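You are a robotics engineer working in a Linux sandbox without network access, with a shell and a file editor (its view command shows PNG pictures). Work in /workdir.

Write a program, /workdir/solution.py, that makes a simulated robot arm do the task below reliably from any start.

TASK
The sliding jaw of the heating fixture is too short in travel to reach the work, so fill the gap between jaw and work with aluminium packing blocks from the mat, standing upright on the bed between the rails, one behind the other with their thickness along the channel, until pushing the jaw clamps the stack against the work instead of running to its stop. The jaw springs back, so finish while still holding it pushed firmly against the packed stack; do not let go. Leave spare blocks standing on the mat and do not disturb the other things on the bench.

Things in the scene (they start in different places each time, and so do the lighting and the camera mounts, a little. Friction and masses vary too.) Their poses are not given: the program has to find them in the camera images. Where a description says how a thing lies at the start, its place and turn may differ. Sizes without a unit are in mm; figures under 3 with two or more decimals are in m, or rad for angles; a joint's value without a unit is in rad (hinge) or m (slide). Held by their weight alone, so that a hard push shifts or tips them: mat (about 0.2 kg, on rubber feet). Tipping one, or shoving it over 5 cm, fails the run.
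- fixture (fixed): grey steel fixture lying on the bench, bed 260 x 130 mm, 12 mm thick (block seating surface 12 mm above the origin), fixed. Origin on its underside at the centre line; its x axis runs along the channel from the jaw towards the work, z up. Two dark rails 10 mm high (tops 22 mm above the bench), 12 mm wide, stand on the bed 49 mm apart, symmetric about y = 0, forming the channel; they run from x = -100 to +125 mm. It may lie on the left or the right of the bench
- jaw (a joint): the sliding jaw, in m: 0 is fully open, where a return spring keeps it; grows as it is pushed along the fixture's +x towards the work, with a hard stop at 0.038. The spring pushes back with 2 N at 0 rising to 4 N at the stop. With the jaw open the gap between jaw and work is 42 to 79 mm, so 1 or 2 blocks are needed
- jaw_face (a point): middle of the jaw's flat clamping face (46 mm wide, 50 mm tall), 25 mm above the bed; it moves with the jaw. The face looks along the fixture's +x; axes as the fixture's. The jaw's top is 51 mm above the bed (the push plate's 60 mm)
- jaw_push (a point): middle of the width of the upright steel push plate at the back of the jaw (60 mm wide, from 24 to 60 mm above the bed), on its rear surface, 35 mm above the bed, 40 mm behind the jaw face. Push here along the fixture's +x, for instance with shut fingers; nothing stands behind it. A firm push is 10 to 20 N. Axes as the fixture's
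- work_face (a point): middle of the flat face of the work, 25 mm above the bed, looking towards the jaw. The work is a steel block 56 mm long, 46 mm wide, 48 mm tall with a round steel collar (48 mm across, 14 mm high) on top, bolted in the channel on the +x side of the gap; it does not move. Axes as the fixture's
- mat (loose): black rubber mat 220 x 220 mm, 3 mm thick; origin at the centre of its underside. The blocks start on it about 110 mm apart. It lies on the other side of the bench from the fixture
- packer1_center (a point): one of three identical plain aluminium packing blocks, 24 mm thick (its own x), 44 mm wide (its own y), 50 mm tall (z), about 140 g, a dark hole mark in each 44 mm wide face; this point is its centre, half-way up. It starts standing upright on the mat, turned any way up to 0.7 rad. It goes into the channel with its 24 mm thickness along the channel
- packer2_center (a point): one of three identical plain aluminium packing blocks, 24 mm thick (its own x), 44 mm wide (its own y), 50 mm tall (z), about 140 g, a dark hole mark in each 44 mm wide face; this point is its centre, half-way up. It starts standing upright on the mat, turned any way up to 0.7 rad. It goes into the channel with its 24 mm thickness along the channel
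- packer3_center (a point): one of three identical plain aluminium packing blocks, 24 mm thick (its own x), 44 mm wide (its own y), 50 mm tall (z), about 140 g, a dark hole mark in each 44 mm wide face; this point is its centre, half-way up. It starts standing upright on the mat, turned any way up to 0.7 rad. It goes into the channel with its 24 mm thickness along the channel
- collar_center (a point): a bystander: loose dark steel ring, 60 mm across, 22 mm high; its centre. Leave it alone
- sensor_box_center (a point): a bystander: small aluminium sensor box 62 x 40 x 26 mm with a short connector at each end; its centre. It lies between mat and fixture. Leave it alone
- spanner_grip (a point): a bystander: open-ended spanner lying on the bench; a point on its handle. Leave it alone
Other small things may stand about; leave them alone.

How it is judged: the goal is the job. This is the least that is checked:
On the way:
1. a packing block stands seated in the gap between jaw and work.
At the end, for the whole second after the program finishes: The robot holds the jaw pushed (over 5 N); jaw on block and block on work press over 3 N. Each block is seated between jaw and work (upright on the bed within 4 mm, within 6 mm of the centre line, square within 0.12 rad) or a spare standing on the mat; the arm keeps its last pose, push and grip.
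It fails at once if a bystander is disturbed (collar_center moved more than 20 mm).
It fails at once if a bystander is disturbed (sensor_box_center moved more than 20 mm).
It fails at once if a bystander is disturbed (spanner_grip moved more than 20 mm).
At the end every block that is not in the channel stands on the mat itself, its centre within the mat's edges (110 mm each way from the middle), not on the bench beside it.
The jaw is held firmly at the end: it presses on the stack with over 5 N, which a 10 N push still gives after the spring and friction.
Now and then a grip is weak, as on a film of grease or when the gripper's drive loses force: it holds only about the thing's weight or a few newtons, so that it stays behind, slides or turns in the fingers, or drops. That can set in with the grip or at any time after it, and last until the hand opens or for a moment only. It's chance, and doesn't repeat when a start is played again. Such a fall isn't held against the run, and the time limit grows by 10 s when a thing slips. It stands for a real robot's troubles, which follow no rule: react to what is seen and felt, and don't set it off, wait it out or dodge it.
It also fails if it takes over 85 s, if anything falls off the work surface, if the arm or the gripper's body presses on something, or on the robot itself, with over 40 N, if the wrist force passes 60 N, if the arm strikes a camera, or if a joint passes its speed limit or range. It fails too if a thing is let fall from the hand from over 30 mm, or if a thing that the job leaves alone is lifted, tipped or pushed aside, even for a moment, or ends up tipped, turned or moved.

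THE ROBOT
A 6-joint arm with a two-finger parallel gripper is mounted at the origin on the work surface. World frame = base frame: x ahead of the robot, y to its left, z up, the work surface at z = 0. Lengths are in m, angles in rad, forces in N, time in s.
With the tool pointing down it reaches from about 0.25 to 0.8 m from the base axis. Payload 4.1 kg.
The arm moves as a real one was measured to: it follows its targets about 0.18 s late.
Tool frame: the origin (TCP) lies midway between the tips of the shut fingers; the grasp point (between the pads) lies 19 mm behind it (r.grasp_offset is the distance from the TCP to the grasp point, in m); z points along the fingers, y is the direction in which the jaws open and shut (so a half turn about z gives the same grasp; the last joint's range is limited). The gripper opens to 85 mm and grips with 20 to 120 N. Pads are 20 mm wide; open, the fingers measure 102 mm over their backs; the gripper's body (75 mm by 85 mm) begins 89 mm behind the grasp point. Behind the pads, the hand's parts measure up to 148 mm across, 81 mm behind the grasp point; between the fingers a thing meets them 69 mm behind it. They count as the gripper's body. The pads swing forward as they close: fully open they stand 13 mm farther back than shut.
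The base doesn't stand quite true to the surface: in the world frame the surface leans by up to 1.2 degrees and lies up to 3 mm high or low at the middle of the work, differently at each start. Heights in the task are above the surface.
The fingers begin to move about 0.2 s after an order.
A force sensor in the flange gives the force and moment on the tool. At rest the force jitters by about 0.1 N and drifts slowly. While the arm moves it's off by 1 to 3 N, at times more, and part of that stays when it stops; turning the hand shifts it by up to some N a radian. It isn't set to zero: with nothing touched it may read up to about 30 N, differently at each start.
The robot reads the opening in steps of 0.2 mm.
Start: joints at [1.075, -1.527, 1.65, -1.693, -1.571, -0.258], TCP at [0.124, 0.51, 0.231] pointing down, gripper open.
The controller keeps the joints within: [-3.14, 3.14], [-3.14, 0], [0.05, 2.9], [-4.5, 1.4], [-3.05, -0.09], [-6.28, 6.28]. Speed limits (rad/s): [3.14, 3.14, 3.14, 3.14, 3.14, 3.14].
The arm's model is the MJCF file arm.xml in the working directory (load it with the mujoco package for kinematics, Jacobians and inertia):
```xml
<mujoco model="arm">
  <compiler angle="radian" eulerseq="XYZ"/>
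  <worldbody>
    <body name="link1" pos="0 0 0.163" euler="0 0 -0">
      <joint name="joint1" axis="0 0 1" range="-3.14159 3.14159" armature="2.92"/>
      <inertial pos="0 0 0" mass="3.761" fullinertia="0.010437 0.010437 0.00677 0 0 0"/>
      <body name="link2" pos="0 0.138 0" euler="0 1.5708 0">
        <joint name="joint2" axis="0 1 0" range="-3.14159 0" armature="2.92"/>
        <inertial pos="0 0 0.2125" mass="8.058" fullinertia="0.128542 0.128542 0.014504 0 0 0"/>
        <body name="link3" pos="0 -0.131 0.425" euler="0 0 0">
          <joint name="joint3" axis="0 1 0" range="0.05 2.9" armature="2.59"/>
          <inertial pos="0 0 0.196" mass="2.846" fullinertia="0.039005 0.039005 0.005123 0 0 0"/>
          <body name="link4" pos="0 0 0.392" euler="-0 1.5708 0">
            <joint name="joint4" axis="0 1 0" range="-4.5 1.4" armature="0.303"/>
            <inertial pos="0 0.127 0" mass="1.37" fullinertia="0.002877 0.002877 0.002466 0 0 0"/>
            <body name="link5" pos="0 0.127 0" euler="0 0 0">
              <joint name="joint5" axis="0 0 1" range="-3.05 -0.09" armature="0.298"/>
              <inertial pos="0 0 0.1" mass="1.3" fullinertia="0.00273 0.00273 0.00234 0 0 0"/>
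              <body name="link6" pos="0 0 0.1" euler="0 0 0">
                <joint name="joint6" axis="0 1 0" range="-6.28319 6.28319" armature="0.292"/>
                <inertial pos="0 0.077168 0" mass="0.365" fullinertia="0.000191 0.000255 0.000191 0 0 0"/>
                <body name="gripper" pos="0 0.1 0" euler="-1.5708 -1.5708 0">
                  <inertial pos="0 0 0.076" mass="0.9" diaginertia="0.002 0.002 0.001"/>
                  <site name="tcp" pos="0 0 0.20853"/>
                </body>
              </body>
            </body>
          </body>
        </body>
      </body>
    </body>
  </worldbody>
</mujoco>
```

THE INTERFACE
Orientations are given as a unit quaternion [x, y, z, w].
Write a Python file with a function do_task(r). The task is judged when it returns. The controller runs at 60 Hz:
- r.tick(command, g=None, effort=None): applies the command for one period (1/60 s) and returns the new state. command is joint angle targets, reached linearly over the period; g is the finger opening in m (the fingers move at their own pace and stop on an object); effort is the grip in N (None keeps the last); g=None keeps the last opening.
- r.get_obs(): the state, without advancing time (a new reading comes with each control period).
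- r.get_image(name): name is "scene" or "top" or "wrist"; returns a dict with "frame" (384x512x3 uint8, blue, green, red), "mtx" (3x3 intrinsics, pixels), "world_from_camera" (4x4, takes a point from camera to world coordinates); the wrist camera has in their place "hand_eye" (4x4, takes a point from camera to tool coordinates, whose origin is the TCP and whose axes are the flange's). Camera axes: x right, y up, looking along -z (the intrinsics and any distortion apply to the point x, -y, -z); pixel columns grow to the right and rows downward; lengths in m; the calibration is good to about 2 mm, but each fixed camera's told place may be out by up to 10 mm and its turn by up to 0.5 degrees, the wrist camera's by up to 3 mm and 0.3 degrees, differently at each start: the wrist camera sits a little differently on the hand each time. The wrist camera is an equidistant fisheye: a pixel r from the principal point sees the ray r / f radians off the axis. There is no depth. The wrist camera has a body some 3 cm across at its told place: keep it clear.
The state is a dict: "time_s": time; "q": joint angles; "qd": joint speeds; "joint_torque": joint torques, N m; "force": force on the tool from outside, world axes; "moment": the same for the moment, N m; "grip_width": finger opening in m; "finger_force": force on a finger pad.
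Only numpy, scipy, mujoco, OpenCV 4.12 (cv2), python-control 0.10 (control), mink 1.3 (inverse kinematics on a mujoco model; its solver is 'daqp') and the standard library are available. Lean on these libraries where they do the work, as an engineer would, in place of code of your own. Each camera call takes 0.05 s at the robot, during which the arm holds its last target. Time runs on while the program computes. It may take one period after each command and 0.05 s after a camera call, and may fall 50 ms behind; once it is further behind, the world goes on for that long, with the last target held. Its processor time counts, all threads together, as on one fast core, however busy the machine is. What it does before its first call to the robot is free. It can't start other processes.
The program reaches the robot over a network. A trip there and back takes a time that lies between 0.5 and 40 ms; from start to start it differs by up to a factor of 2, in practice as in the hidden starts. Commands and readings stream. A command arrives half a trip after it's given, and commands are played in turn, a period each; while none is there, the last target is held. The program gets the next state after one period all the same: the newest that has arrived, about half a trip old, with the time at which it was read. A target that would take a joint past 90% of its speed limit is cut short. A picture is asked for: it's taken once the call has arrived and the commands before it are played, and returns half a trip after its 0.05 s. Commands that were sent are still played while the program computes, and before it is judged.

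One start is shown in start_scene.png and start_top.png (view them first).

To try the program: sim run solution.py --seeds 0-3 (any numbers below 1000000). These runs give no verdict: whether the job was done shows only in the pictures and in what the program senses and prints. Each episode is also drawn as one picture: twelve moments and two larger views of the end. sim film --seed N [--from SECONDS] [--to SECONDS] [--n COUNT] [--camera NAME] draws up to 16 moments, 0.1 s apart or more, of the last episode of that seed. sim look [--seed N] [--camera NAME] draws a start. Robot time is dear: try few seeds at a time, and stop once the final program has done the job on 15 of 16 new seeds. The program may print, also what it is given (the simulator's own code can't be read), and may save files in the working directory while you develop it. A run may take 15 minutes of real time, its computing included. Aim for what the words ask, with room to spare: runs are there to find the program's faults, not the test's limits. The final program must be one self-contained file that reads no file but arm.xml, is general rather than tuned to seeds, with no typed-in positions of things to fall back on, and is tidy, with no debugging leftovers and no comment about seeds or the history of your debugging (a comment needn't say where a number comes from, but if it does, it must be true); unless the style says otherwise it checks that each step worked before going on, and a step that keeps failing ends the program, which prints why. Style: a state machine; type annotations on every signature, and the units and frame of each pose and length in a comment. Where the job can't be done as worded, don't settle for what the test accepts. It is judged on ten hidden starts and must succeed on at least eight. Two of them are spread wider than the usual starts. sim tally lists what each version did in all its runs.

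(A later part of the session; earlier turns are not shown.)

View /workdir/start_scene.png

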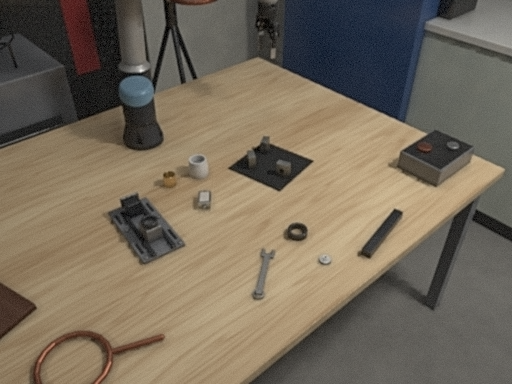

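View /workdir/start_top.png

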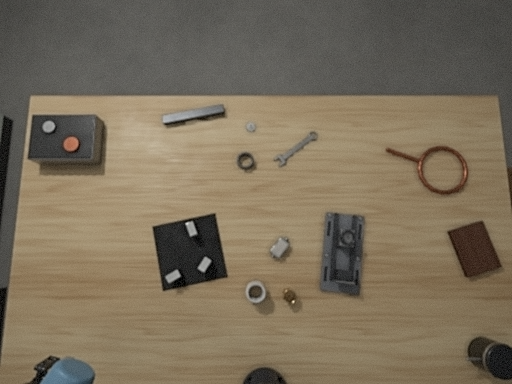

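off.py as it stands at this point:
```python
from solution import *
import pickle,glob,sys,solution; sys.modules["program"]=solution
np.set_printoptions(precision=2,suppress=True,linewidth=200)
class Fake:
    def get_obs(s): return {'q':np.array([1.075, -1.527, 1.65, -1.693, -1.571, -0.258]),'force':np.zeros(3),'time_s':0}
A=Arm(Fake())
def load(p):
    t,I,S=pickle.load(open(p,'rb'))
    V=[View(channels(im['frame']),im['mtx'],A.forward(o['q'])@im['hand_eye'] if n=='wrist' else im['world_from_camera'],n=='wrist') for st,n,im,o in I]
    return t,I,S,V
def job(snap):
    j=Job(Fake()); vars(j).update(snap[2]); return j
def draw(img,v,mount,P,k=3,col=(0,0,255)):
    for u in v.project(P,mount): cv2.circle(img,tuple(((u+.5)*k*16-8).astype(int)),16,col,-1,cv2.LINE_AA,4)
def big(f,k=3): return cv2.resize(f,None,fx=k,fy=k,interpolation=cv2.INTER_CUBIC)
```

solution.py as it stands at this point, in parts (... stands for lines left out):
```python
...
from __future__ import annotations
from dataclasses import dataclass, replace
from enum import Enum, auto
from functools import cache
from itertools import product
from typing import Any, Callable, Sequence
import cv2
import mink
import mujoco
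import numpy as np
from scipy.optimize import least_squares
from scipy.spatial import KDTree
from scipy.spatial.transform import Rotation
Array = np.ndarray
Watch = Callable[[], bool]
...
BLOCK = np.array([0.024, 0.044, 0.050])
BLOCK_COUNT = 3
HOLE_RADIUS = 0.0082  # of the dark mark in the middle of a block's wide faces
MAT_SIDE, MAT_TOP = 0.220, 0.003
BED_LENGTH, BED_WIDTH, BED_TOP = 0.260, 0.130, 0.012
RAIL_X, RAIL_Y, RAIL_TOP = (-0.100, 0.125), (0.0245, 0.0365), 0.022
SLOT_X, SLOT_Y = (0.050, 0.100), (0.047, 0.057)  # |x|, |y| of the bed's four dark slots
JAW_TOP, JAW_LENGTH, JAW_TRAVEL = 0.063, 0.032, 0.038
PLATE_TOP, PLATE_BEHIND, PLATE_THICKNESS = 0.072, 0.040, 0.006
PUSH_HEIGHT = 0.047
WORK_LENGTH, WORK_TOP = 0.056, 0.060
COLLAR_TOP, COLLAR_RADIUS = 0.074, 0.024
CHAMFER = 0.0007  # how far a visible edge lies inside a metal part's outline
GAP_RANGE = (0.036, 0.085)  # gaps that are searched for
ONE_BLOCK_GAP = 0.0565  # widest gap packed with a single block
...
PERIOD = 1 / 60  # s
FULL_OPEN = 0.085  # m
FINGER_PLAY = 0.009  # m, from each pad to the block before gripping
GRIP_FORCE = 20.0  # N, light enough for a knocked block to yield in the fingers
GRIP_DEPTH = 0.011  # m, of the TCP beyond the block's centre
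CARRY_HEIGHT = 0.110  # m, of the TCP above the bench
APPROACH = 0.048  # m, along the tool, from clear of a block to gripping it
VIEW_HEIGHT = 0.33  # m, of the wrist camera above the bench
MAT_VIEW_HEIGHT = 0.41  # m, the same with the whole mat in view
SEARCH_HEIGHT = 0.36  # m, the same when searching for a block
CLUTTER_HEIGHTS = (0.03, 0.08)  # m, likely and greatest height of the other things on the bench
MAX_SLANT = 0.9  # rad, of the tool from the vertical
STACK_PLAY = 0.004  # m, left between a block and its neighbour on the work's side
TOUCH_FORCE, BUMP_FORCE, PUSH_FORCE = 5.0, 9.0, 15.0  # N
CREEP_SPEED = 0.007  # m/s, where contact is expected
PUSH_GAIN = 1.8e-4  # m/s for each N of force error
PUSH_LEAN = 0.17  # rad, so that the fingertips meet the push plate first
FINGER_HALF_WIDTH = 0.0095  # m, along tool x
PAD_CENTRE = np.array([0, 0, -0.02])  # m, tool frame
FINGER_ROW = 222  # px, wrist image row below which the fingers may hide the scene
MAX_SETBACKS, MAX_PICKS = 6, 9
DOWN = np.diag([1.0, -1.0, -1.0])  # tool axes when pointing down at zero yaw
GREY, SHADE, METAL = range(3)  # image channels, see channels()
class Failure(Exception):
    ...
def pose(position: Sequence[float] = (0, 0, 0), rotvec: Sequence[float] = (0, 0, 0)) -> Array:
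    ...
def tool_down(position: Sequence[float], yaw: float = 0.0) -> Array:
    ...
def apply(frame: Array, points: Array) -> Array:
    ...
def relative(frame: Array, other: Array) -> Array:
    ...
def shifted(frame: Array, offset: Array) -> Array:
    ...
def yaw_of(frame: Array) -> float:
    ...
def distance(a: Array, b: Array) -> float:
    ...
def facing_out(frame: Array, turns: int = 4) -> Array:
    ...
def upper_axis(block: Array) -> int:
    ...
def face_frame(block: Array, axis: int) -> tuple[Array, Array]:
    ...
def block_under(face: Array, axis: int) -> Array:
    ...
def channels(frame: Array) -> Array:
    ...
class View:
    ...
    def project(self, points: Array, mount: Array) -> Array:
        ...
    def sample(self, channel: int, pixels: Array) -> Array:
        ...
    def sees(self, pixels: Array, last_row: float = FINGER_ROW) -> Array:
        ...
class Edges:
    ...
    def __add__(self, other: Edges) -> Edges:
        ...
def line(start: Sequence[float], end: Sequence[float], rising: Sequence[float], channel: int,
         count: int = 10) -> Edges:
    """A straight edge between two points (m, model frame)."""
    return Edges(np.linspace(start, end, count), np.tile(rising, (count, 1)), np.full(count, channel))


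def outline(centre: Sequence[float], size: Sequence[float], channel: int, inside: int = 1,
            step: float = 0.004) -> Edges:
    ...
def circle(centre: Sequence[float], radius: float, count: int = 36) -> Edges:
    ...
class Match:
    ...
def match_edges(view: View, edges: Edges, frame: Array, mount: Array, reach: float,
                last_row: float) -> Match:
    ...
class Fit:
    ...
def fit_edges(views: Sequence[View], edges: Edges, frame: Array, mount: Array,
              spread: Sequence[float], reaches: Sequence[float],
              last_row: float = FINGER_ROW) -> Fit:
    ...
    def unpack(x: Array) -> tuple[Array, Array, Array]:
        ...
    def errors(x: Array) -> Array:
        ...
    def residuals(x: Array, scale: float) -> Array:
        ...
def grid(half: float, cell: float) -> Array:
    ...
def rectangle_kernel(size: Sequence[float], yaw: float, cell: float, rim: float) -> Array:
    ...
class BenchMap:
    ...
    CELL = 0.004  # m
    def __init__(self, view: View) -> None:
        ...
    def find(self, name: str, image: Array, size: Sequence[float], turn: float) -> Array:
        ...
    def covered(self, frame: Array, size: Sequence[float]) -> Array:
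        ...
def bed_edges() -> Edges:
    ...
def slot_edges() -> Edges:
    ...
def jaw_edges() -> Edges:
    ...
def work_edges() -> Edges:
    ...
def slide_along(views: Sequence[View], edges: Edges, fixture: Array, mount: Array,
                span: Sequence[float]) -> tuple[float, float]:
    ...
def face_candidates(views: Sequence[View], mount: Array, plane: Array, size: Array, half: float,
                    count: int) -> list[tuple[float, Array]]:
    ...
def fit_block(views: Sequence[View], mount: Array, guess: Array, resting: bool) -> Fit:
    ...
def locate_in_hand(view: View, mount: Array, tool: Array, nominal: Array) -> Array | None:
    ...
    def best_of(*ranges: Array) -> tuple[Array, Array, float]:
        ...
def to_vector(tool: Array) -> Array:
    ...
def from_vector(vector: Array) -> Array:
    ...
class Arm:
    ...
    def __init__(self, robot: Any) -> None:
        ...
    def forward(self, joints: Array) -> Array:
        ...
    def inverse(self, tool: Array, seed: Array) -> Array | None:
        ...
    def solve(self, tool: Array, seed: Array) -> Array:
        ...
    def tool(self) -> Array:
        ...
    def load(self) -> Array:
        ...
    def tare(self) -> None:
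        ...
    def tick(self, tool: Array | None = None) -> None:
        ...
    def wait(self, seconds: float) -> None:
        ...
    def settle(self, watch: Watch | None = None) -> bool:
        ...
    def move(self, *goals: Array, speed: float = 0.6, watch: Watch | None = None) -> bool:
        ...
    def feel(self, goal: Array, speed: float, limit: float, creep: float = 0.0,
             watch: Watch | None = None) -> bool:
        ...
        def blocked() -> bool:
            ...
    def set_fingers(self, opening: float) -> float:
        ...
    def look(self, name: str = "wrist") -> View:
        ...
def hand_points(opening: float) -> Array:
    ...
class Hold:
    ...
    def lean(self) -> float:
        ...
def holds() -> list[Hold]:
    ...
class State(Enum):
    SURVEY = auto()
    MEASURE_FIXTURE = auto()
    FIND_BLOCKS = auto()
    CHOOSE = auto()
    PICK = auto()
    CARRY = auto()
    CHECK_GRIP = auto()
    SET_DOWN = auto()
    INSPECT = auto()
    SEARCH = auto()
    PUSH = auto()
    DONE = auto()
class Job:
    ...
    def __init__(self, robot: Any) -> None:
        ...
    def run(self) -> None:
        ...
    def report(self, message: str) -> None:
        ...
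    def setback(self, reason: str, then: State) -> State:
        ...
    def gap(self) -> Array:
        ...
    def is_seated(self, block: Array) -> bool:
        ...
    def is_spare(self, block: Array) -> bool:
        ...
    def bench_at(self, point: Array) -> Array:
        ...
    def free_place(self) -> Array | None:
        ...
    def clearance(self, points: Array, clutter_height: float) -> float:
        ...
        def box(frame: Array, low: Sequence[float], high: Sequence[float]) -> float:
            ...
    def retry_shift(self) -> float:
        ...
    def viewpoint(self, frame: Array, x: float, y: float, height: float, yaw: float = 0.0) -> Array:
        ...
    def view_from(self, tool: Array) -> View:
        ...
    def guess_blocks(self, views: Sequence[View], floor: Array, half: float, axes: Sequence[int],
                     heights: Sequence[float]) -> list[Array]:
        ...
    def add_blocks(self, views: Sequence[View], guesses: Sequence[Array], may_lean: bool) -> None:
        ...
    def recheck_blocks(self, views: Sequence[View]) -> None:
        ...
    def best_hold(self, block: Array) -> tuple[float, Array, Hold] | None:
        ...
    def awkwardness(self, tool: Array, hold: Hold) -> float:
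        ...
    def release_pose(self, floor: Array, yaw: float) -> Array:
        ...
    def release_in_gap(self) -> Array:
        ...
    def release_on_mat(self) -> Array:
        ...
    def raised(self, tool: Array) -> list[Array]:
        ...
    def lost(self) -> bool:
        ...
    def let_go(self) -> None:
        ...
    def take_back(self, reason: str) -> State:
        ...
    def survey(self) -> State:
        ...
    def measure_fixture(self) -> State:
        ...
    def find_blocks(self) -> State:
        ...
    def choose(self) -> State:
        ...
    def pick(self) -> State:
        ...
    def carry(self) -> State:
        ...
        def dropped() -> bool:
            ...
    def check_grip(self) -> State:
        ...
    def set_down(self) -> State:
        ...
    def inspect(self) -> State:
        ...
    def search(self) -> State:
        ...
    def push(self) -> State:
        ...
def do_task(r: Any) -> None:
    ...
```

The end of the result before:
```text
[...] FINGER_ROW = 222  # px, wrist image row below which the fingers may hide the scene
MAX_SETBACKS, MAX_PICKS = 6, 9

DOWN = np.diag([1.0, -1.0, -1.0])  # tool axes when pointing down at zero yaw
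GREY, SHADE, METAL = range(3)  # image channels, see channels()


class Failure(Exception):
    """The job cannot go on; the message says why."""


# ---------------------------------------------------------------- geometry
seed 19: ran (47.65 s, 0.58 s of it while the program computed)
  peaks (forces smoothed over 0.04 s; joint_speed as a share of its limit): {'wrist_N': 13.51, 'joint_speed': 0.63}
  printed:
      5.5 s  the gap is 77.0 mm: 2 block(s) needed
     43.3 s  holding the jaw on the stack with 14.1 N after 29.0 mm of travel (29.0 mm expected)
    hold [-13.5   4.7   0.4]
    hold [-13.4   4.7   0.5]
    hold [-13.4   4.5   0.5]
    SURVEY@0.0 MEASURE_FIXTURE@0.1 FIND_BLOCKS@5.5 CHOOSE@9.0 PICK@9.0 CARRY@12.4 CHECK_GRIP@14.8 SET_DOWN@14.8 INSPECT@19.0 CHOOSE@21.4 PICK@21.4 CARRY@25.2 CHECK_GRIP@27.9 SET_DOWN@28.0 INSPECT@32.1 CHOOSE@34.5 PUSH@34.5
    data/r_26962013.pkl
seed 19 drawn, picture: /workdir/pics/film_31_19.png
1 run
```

```bash
cd /workdir; sed -i 's/    return Edges(np.linspace(start, end, count), np.tile(rising, (count, 1)), np.full(count, channel))/    points = np.linspace(start, end, count)\n    return Edges(points, np.tile(rising, (count, 1)), np.full(count, channel))/' solution.py; grep -nE "^\s*(def|class) |# -----" solution.py | awk '{printf "%s %s %s | ",$1,$2,$3}' | sed 's/([a-z_:,)]*//g'; echo; python - <<'E'
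import ast,re
s=open('solution.py').read(); t=ast.parse(s)
for n in ast.walk(t):
    if isinstance(n,ast.FunctionDef):
        if n.returns is None or any(a.annotation is None and a.arg!='self' for a in n.args.args): print('unannotated',n.name)
for w in set(re.findall(r'\b[A-Z_]{3,}\b|(?<=def )\w+',s)):
    if len(re.findall(r'\b'+w+r'\b',s))==1: print('once',w)
E
sim run solution.py --seeds 100-107
```

```text
71:class FailureException):  | 75:# ---------------------------------------------------------------- geometry | 77:def pose Sequence[float] | 85:def tool_down Sequence[float], | 92:def apply Array, | 97:def relative Array, | 102:def shifted Array, | 107:def yaw_of Array) | 112:def distance Array, | 117:def facing_out Array, | 123:def upper_axis Array) | 128:def face_frame Array, | 138:def block_under Array, | 147:# ---------------------------------------------------------------- images | 149:def channels Array) | 158:class View:  | 166: def project | 178: def sample | 183: def sees | 189:class Edges:  | 196: def __add__ | 201:def line Sequence[float], | 208:def outline Sequence[float], | 221:def circle Sequence[float], | 229:class Match:  | 238:def match_edges View, | 260:class Fit:  | 269:def fit_edges Sequence[View], | 277: def unpack | 282: def errors | 289: def residuals | 304:def grid float, | 311:def rectangle_kernel Sequence[float], | 319:class BenchMap:  | 324: def __init__ | 332: def find | 345: def covered | 351:def bed_edges -> | 357:def slot_edges -> | 365:def jaw_edges -> | 373:def work_edges -> | 384:def slide_along Sequence[View], | 398:def face_candidates Sequence[View], | 431:def fit_block Sequence[View], | 444:def locate_in_hand View, | 459: def best_of*ranges: | 482:# ---------------------------------------------------------------- arm | 484:def to_vector Array) | 492:def from_vector Array) | 497:class Arm:  | 500: def __init__ | 512: def forward | 517: def inverse | 528: def solve | 536: def tool | 541: def load | 545: def tare | 548: def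 tick | 555: def wait | 559: def settle | 570: def move | 599: def feel | 606: def blocked | 626: def set_fingers | 636: def look | 646:def hand_points float) | 662:class Hold:  | 672: def lean | 678:def holds -> | 697:# ---------------------------------------------------------------- the | 699:class StateEnum):  | 714:class Job:  | 717: def __init__ | 735: def run | 740: def report | 743: def setback | 751: # ------------------------------------------------------------ | 754: def gap | 758: def is_seated | 766: def is_spare | 772: def bench_at | 777: def free_place | 789: def clearance | 794: def box | 817: # ------------------------------------------------------------ | 820: def retry_shift | 824: def viewpoint | 828: def view_from | 834: def guess_blocks | 847: def add_blocks | 865: def recheck_blocks | 879: # ------------------------------------------------------------ | 881: def best_hold | 895: def awkwardness | 909: def release_pose | 915: def release_in_gap | 919: def release_on_mat | 936: # ------------------------------------------------------------ | 938: def raised | 944: def lost | 948: def let_go | 953: def take_back | 959: # ------------------------------------------------------------ | 961: def survey | 973: def measure_fixture | 1003: def find_blocks | 1021: def choose | 1052: def pick | 1070: def carry | 1074: def dropped | 1086: def check_grip | 1105: def set_down | 1128: def inspect | 1142: def search | 1166: def push | 1208:def do_task Any) | 
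once inspect
once check_grip
once carry
once BORDER_REPLICATE
once find_blocks
once BORDER_CONSTANT
once do_task
once measure_fixture
once WARP_INVERSE_MAP
once choose
once __add__
once set_down
seed 100: ran (29.09 s, 0.46 s of it while the program computed)
  peaks (forces smoothed over 0.04 s; joint_speed as a share of its limit): {'wrist_N': 15.23, 'joint_speed': 0.59}
  printed:
      6.5 s  the gap is 49.5 mm: 1 block(s) needed
     27.8 s  holding the jaw on the stack with 14.1 N after 26.2 mm of travel (25.5 mm expected)
seed 101: ran (31.12 s, 0.53 s of it while the program computed)
  peaks (forces smoothed over 0.04 s; joint_speed as a share of its limit): {'wrist_N': 15.09, 'joint_speed': 0.59}
  printed:
      5.4 s  the gap is 51.5 mm: 1 block(s) needed
     15.0 s  the block has moved in the fingers
     29.8 s  holding the jaw on the stack with 13.8 N after 27.3 mm of travel (27.5 mm expected)
seed 102: ran (29.92 s, 0.54 s of it while the program computed)
  peaks (forces smoothed over 0.04 s; joint_speed as a share of its limit): {'wrist_N': 15.04, 'joint_speed': 0.6}
  printed:
      6.6 s  the gap is 51.8 mm: 1 block(s) needed
     28.6 s  holding the jaw on the stack with 14.2 N after 27.9 mm of travel (27.8 mm expected)
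seed 103: ran (42.33 s, 0.59 s of it while the program computed)
  peaks (forces smoothed over 0.04 s; joint_speed as a share of its limit): {'wrist_N': 14.96, 'joint_speed': 0.65}
  printed:
      5.8 s  the gap is 59.0 mm: 2 block(s) needed
     41.0 s  holding the jaw on the stack with 13.9 N after 11.3 mm of travel (11.0 mm expected)
seed 104: ran (39.63 s, 0.59 s of it while the program computed)
  peaks (forces smoothed over 0.04 s; joint_speed as a share of its limit): {'wrist_N': 14.66, 'joint_speed': 0.59}
  printed:
      6.5 s  the gap is 73.5 mm: 2 block(s) needed
     38.3 s  holding the jaw on the stack with 13.9 N after 25.8 mm of travel (25.5 mm expected)
seed 105: ran (29.69 s, 0.46 s of it while the program computed)
  peaks (forces smoothed over 0.04 s; joint_speed as a share of its limit): {'wrist_N': 14.11, 'joint_speed': 0.59}
  printed:
      6.7 s  the gap is 53.5 mm: 1 block(s) needed
     28.4 s  holding the jaw on the stack with 14.2 N after 29.6 mm of travel (29.5 mm expected)
seed 106: ran (28.87 s, 0.48 s of it while the program computed)
  peaks (forces smoothed over 0.04 s; joint_speed as a share of its limit): {'wrist_N': 14.65, 'joint_speed': 0.63}
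  printed:
      5.5 s  the gap is 45.5 mm: 1 block(s) needed
     27.6 s  holding the jaw on the stack with 13.8 N after 21.4 mm of travel (21.5 mm expected)
seed 107: ran (41.54 s, 0.57 s of it while the program computed)
  peaks (forces smoothed over 0.04 s; joint_speed as a share of its limit): {'wrist_N': 13.58, 'joint_speed': 0.62}
  printed:
      6.9 s  the gap is 72.5 mm: 2 block(s) needed
     40.2 s  holding the jaw on the stack with 14.2 N after 25.7 mm of travel (24.5 mm expected)
seed 100 drawn, picture: /workdir/pics/film_39_100.png
seed 101 drawn, picture: /workdir/pics/film_39_101.png
seed 102 drawn, picture: /workdir/pics/film_39_102.png
seed 103 drawn, picture: /workdir/pics/film_39_103.png
seed 104 drawn, picture: /workdir/pics/film_39_104.png
seed 105 drawn, picture: /workdir/pics/film_39_105.png
seed 106 drawn, picture: /workdir/pics/film_39_106.png
seed 107 drawn, picture: /workdir/pics/film_39_107.png
8 run
```

```bash
cd /workdir; sim run solution.py --seeds 108-115; python - <<'E'
import cv2,glob,numpy as np
for k,rng in enumerate((range(100,108),range(108,116))):
    T=[]
    for s in rng:
        I=cv2.imread(glob.glob(f'pics/film_*_{s}.png')[0]); T.append(np.hstack([I[675:1000,190:410],cv2.resize(I[790:1050,720:1100],(475,325)),cv2.resize(I[0:225,0:300],(300,325))[:, :1]]))
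    cv2.imwrite(f'm{k}.png',np.vstack([np.hstack(T[i:i+2]) for i in (0,2,4,6)]))
E
```

View /workdir/m0.png

View /workdir/m1.png

```text
seed 108: ran (40.29 s, 0.66 s of it while the program computed)
  peaks (forces smoothed over 0.04 s; joint_speed as a share of its limit): {'wrist_N': 13.48, 'joint_speed': 0.62}
  printed:
      7.0 s  the gap is 65.3 mm: 2 block(s) needed
     39.0 s  holding the jaw on the stack with 14.3 N after 18.0 mm of travel (17.3 mm expected)
seed 109: ran (41.83 s, 0.58 s of it while the program computed)
  peaks (forces smoothed over 0.04 s; joint_speed as a share of its limit): {'wrist_N': 18.84, 'joint_speed': 0.62}
  printed:
      5.8 s  the gap is 80.0 mm: 2 block(s) needed
     40.5 s  holding the jaw on the stack with 13.9 N after 32.1 mm of travel (32.0 mm expected)
seed 110: ran (51.94 s, 0.94 s of it while the program computed)
  peaks (forces smoothed over 0.04 s; joint_speed as a share of its limit): {'wrist_N': 14.3, 'joint_speed': 0.62}
  printed:
      5.5 s  the gap is 59.3 mm: 2 block(s) needed
     14.0 s  the block slipped from the fingers
     50.6 s  holding the jaw on the stack with 13.7 N after 11.6 mm of travel (11.3 mm expected)
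seed 111: ran (30.02 s, 0.47 s of it while the program computed)
  peaks (forces smoothed over 0.04 s; joint_speed as a share of its limit): {'wrist_N': 15.26, 'joint_speed': 0.63}
  printed:
      7.0 s  the gap is 50.3 mm: 1 block(s) needed
     28.7 s  holding the jaw on the stack with 14.3 N after 26.7 mm of travel (26.3 mm expected)
seed 112: ran (44.08 s, 0.64 s of it while the program computed)
  peaks (forces smoothed over 0.04 s; joint_speed as a share of its limit): {'wrist_N': 15.97, 'joint_speed': 0.59}
  printed:
      7.1 s  the gap is 69.3 mm: 2 block(s) needed
     42.8 s  holding the jaw on the stack with 14.4 N after 21.8 mm of travel (21.3 mm expected)
seed 113: ran (43.14 s, 0.53 s of it while the program computed)
  peaks (forces smoothed over 0.04 s; joint_speed as a share of its limit): {'wrist_N': 14.21, 'joint_speed': 0.6}
  printed:
      6.9 s  the gap is 69.0 mm: 2 block(s) needed
     41.8 s  holding the jaw on the stack with 14.4 N after 21.9 mm of travel (21.0 mm expected)
seed 114: ran (30.03 s, 0.47 s of it while the program computed)
  peaks (forces smoothed over 0.04 s; joint_speed as a share of its limit): {'wrist_N': 16.13, 'joint_speed': 0.63}
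  printed:
      5.6 s  the gap is 46.5 mm: 1 block(s) needed
     28.7 s  holding the jaw on the stack with 14.4 N after 23.0 mm of travel (22.5 mm expected)
seed 115: ran (39.52 s, 0.55 s of it while the program computed)
  peaks (forces smoothed over 0.04 s; joint_speed as a share of its limit): {'wrist_N': 15.93, 'joint_speed': 0.61}
  printed:
      6.0 s  the gap is 58.0 mm: 2 block(s) needed
     38.2 s  holding the jaw on the stack with 13.6 N after 10.2 mm of travel (10.0 mm expected)
seed 108 drawn, picture: /workdir/pics/film_47_108.png
seed 109 drawn, picture: /workdir/pics/film_47_109.png
seed 110 drawn, picture: /workdir/pics/film_47_110.png
seed 111 drawn, picture: /workdir/pics/film_47_111.png
seed 112 drawn, picture: /workdir/pics/film_47_112.png
seed 113 drawn, picture: /workdir/pics/film_47_113.png
seed 114 drawn, picture: /workdir/pics/film_47_114.png
seed 115 drawn, picture: /workdir/pics/film_47_115.png
8 run
```

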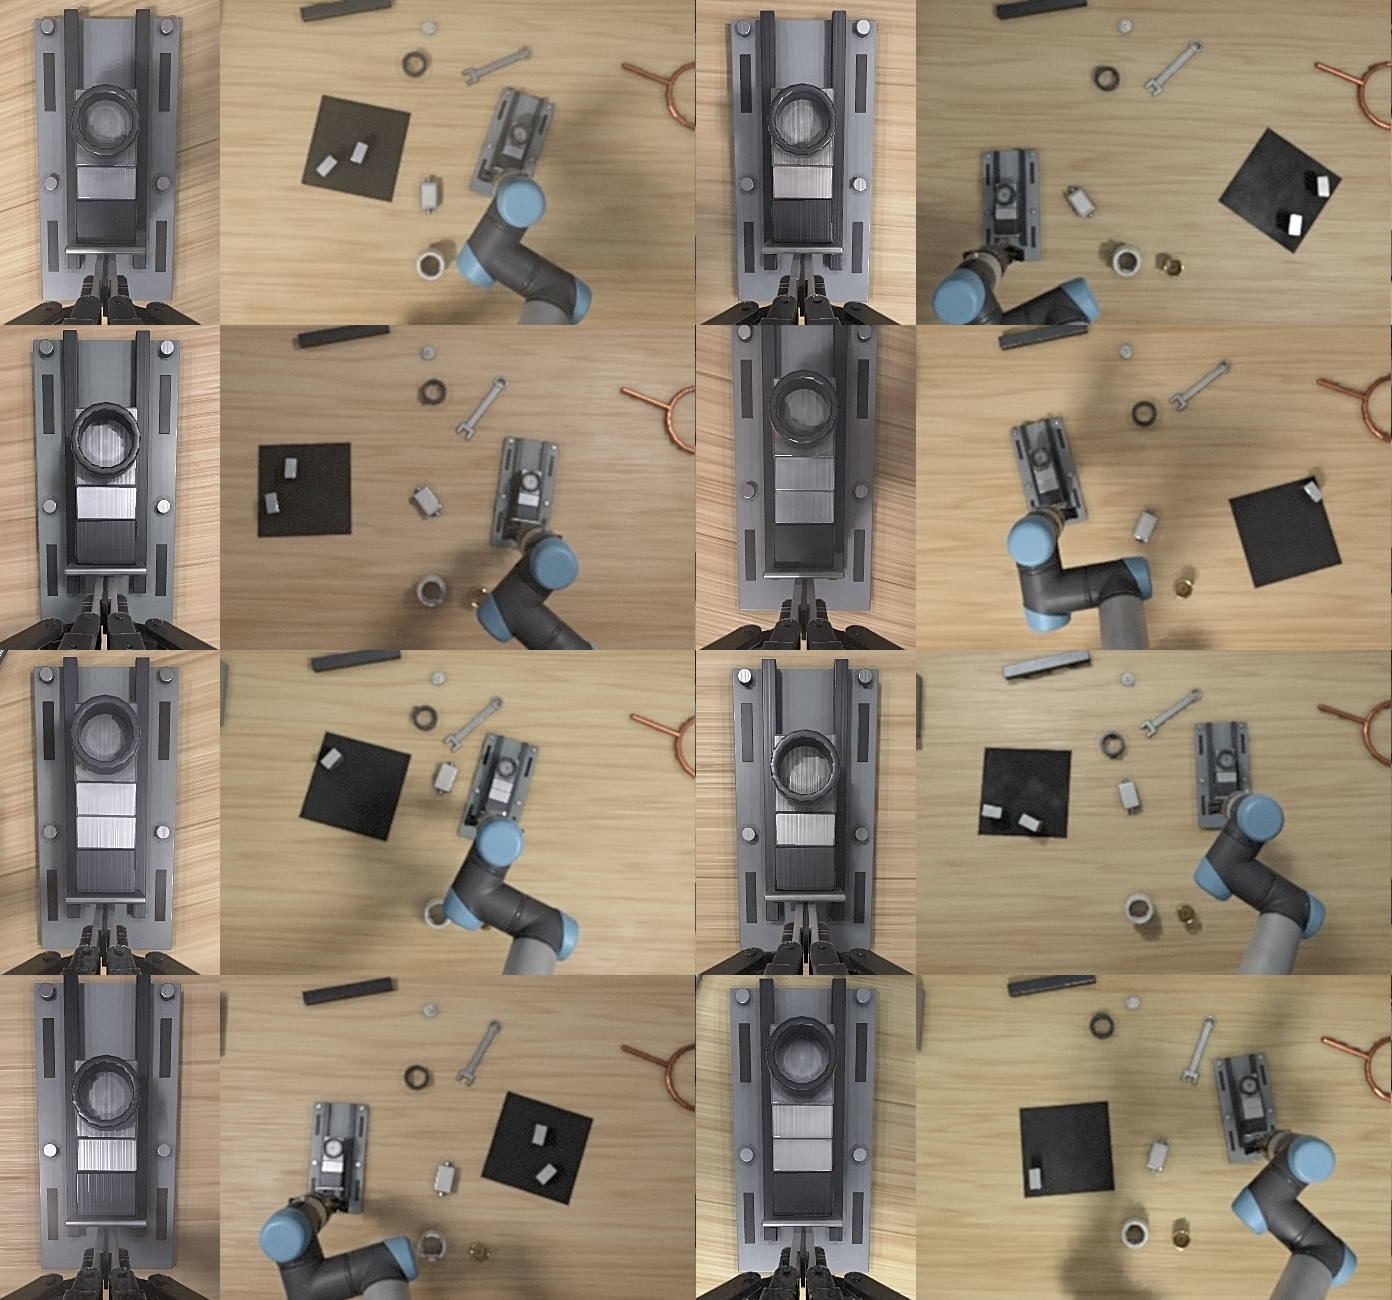

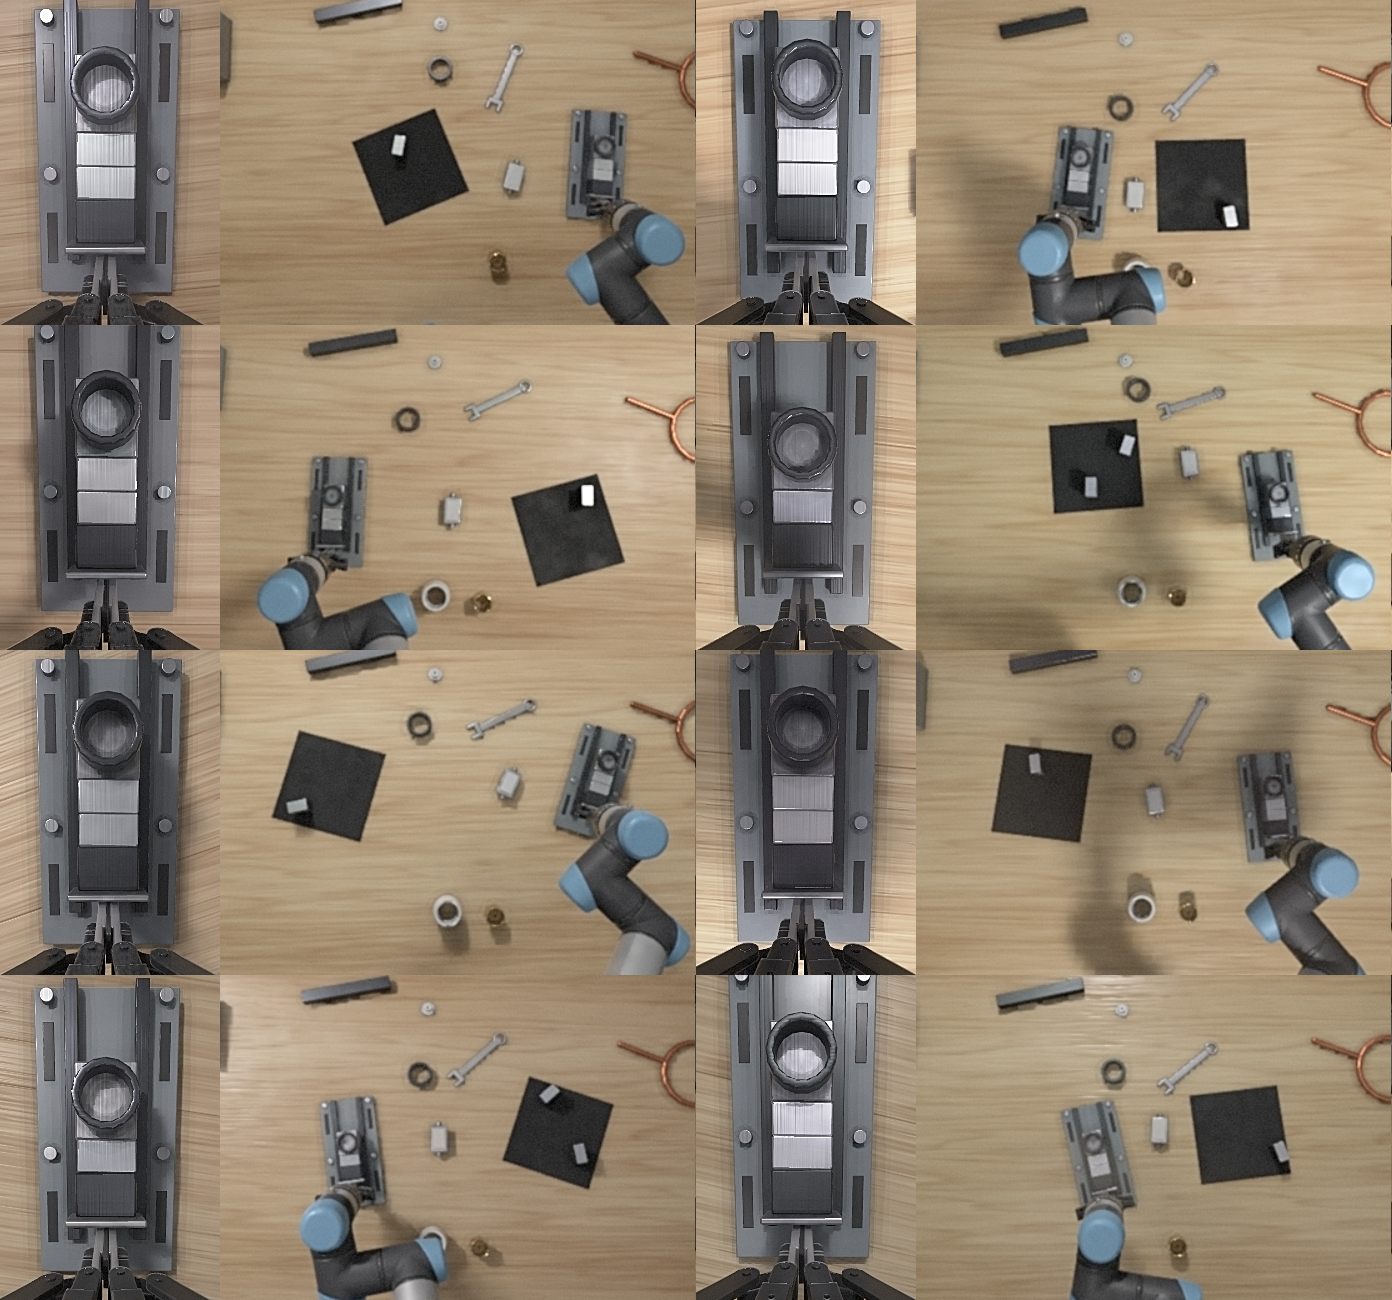

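```bash
cd /workdir; sim film --seed 110 --from 12.6 --to 17 --n 8 --camera wrist; sim tally; cat > t9.py <<'E'
from off import *
for p in ('26739311','26729389','26821582','26828783','26322144','26248975','26467505'):
    t,I,S,V=load(f'data/r_{p}.pkl'); out=[]
    for a,b in zip(S,S[1:]):
        if a[0]=='CHOOSE':
            j=job(a); st=j.choose(); out.append((st.name==b[0], round(distance(j.pick_at,b[2]['pick_at'])*1e3), j.for_channel==b[2]['for_channel'], j.hold.square))
    print(p,out)
E
python t9.py
```

```text
picture: /workdir/pics/part_1_110.png
versions 1-5: 14 runs
version 6, dev.py: 2 runs, on seeds 9-10; peak wrist force 20 N, highest fall 61 mm, largest shift of a thing to be left alone 0 mm
version 7, dev.py: 1 runs, on seeds 11; peak wrist force 15 N, highest fall 20 mm, largest shift of a thing to be left alone 0 mm
version 8, dev.py: 1 runs, on seeds 12; peak wrist force 14 N, highest fall 61 mm, largest shift of a thing to be left alone 0 mm
version 9, dev.py: 1 runs, on seeds 13; peak wrist force 28 N, highest fall 44 mm, largest shift of a thing to be left alone 0 mm
version 10, dev.py: 1 runs, on seeds 14; peak wrist force 15 N, highest fall 68 mm, largest shift of a thing to be left alone 0 mm
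version 11, dev.py: 1 runs, on seeds 15; peak wrist force 68 N, highest fall 51 mm, largest shift of a thing to be left alone 0 mm
version 12, dev.py: 3 runs, on seeds 15-17; peak wrist force 16 N, highest fall 0 mm, largest shift of a thing to be left alone 0 mm
version 13, dev.py: 2 runs, on seeds 12-13; peak wrist force 14 N, highest fall 1 mm, largest shift of a thing to be left alone 0 mm
version 14, dev.py: 2 runs, on seeds 15,18; peak wrist force 18 N, highest fall 52 mm, largest shift of a thing to be left alone 0 mm
version 15, dev.py: 2 runs, on seeds 12,16; peak wrist force 16 N, highest fall 61 mm, largest shift of a thing to be left alone 0 mm
version 16, dev.py: 1 runs, on seeds 19; peak wrist force 14 N, highest fall 0 mm, largest shift of a thing to be left alone 0 mm
version 17, solution.py as it stands: 16 runs, on seeds 100-115; peak wrist force 19 N, highest fall 0 mm, largest shift of a thing to be left alone 0 mm
26739311 [(True, 0, True, True), (True, 0, True, False), (True, 0, True, False), (True, 0, True, True), (True, 0, True, True), (True, 0, True, True)]
26729389 [(True, 0, True, True), (True, 0, True, False), (True, 0, True, False), (True, 86, True, True), (True, 0, True, True)]
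26821582 [(True, 0, True, True), (True, 0, True, True), (True, 0, True, False), (True, 0, True, False), (True, 0, True, True), (True, 0, True, True)]
26828783 [(True, 0, True, True), (True, 119, True, True), (True, 0, True, False), (True, 0, True, False), (True, 0, True, True), (True, 0, True, True)]
26322144 [(True, 0, True, True), (True, 0, True, False), (True, 0, True, True), (True, 0, True, True), (True, 0, True, True)]
26248975 [(True, 0, True, True), (True, 0, True, False), (True, 0, True, False), (True, 0, True, True), (True, 0, True, True), (True, 0, True, True)]
26467505 [(True, 0, True, True), (True, 0, True, True), (True, 0, True, True), (True, 0, True, True), (True, 0, True, True)]
```

View /workdir/pics/part_1_110.png

```bash
cd /workdir; mkdir -p dev_files; mv base.py grab.py ef.py e[0-9].py ed.py p[0-9].py t[0-9].py off.py harness.py hook.py hold.py dev.py *.sh m*.png data dev_files/; rm -rf __pycache__; ls
```

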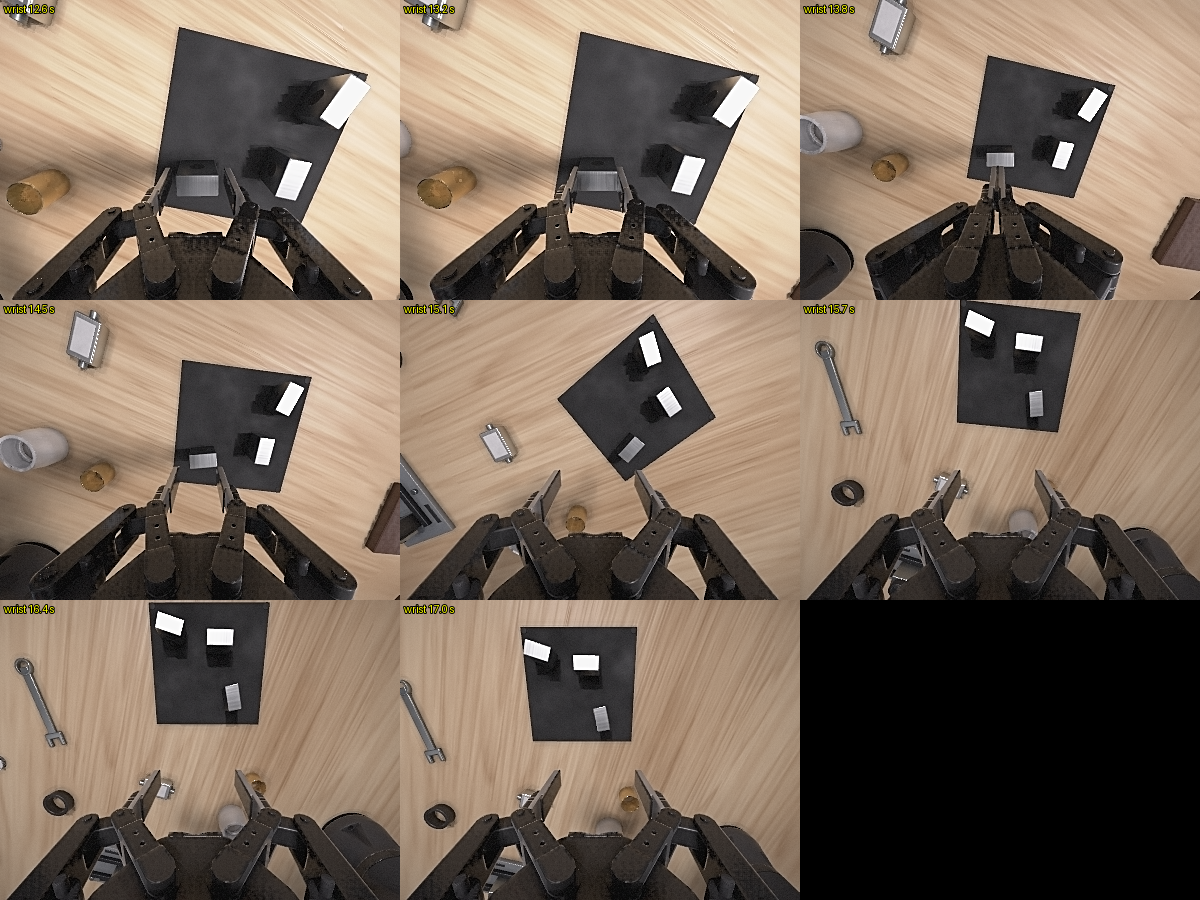

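```text
arm.xml
dev_files
pics
solution.py
start_scene.png
start_top.png
```

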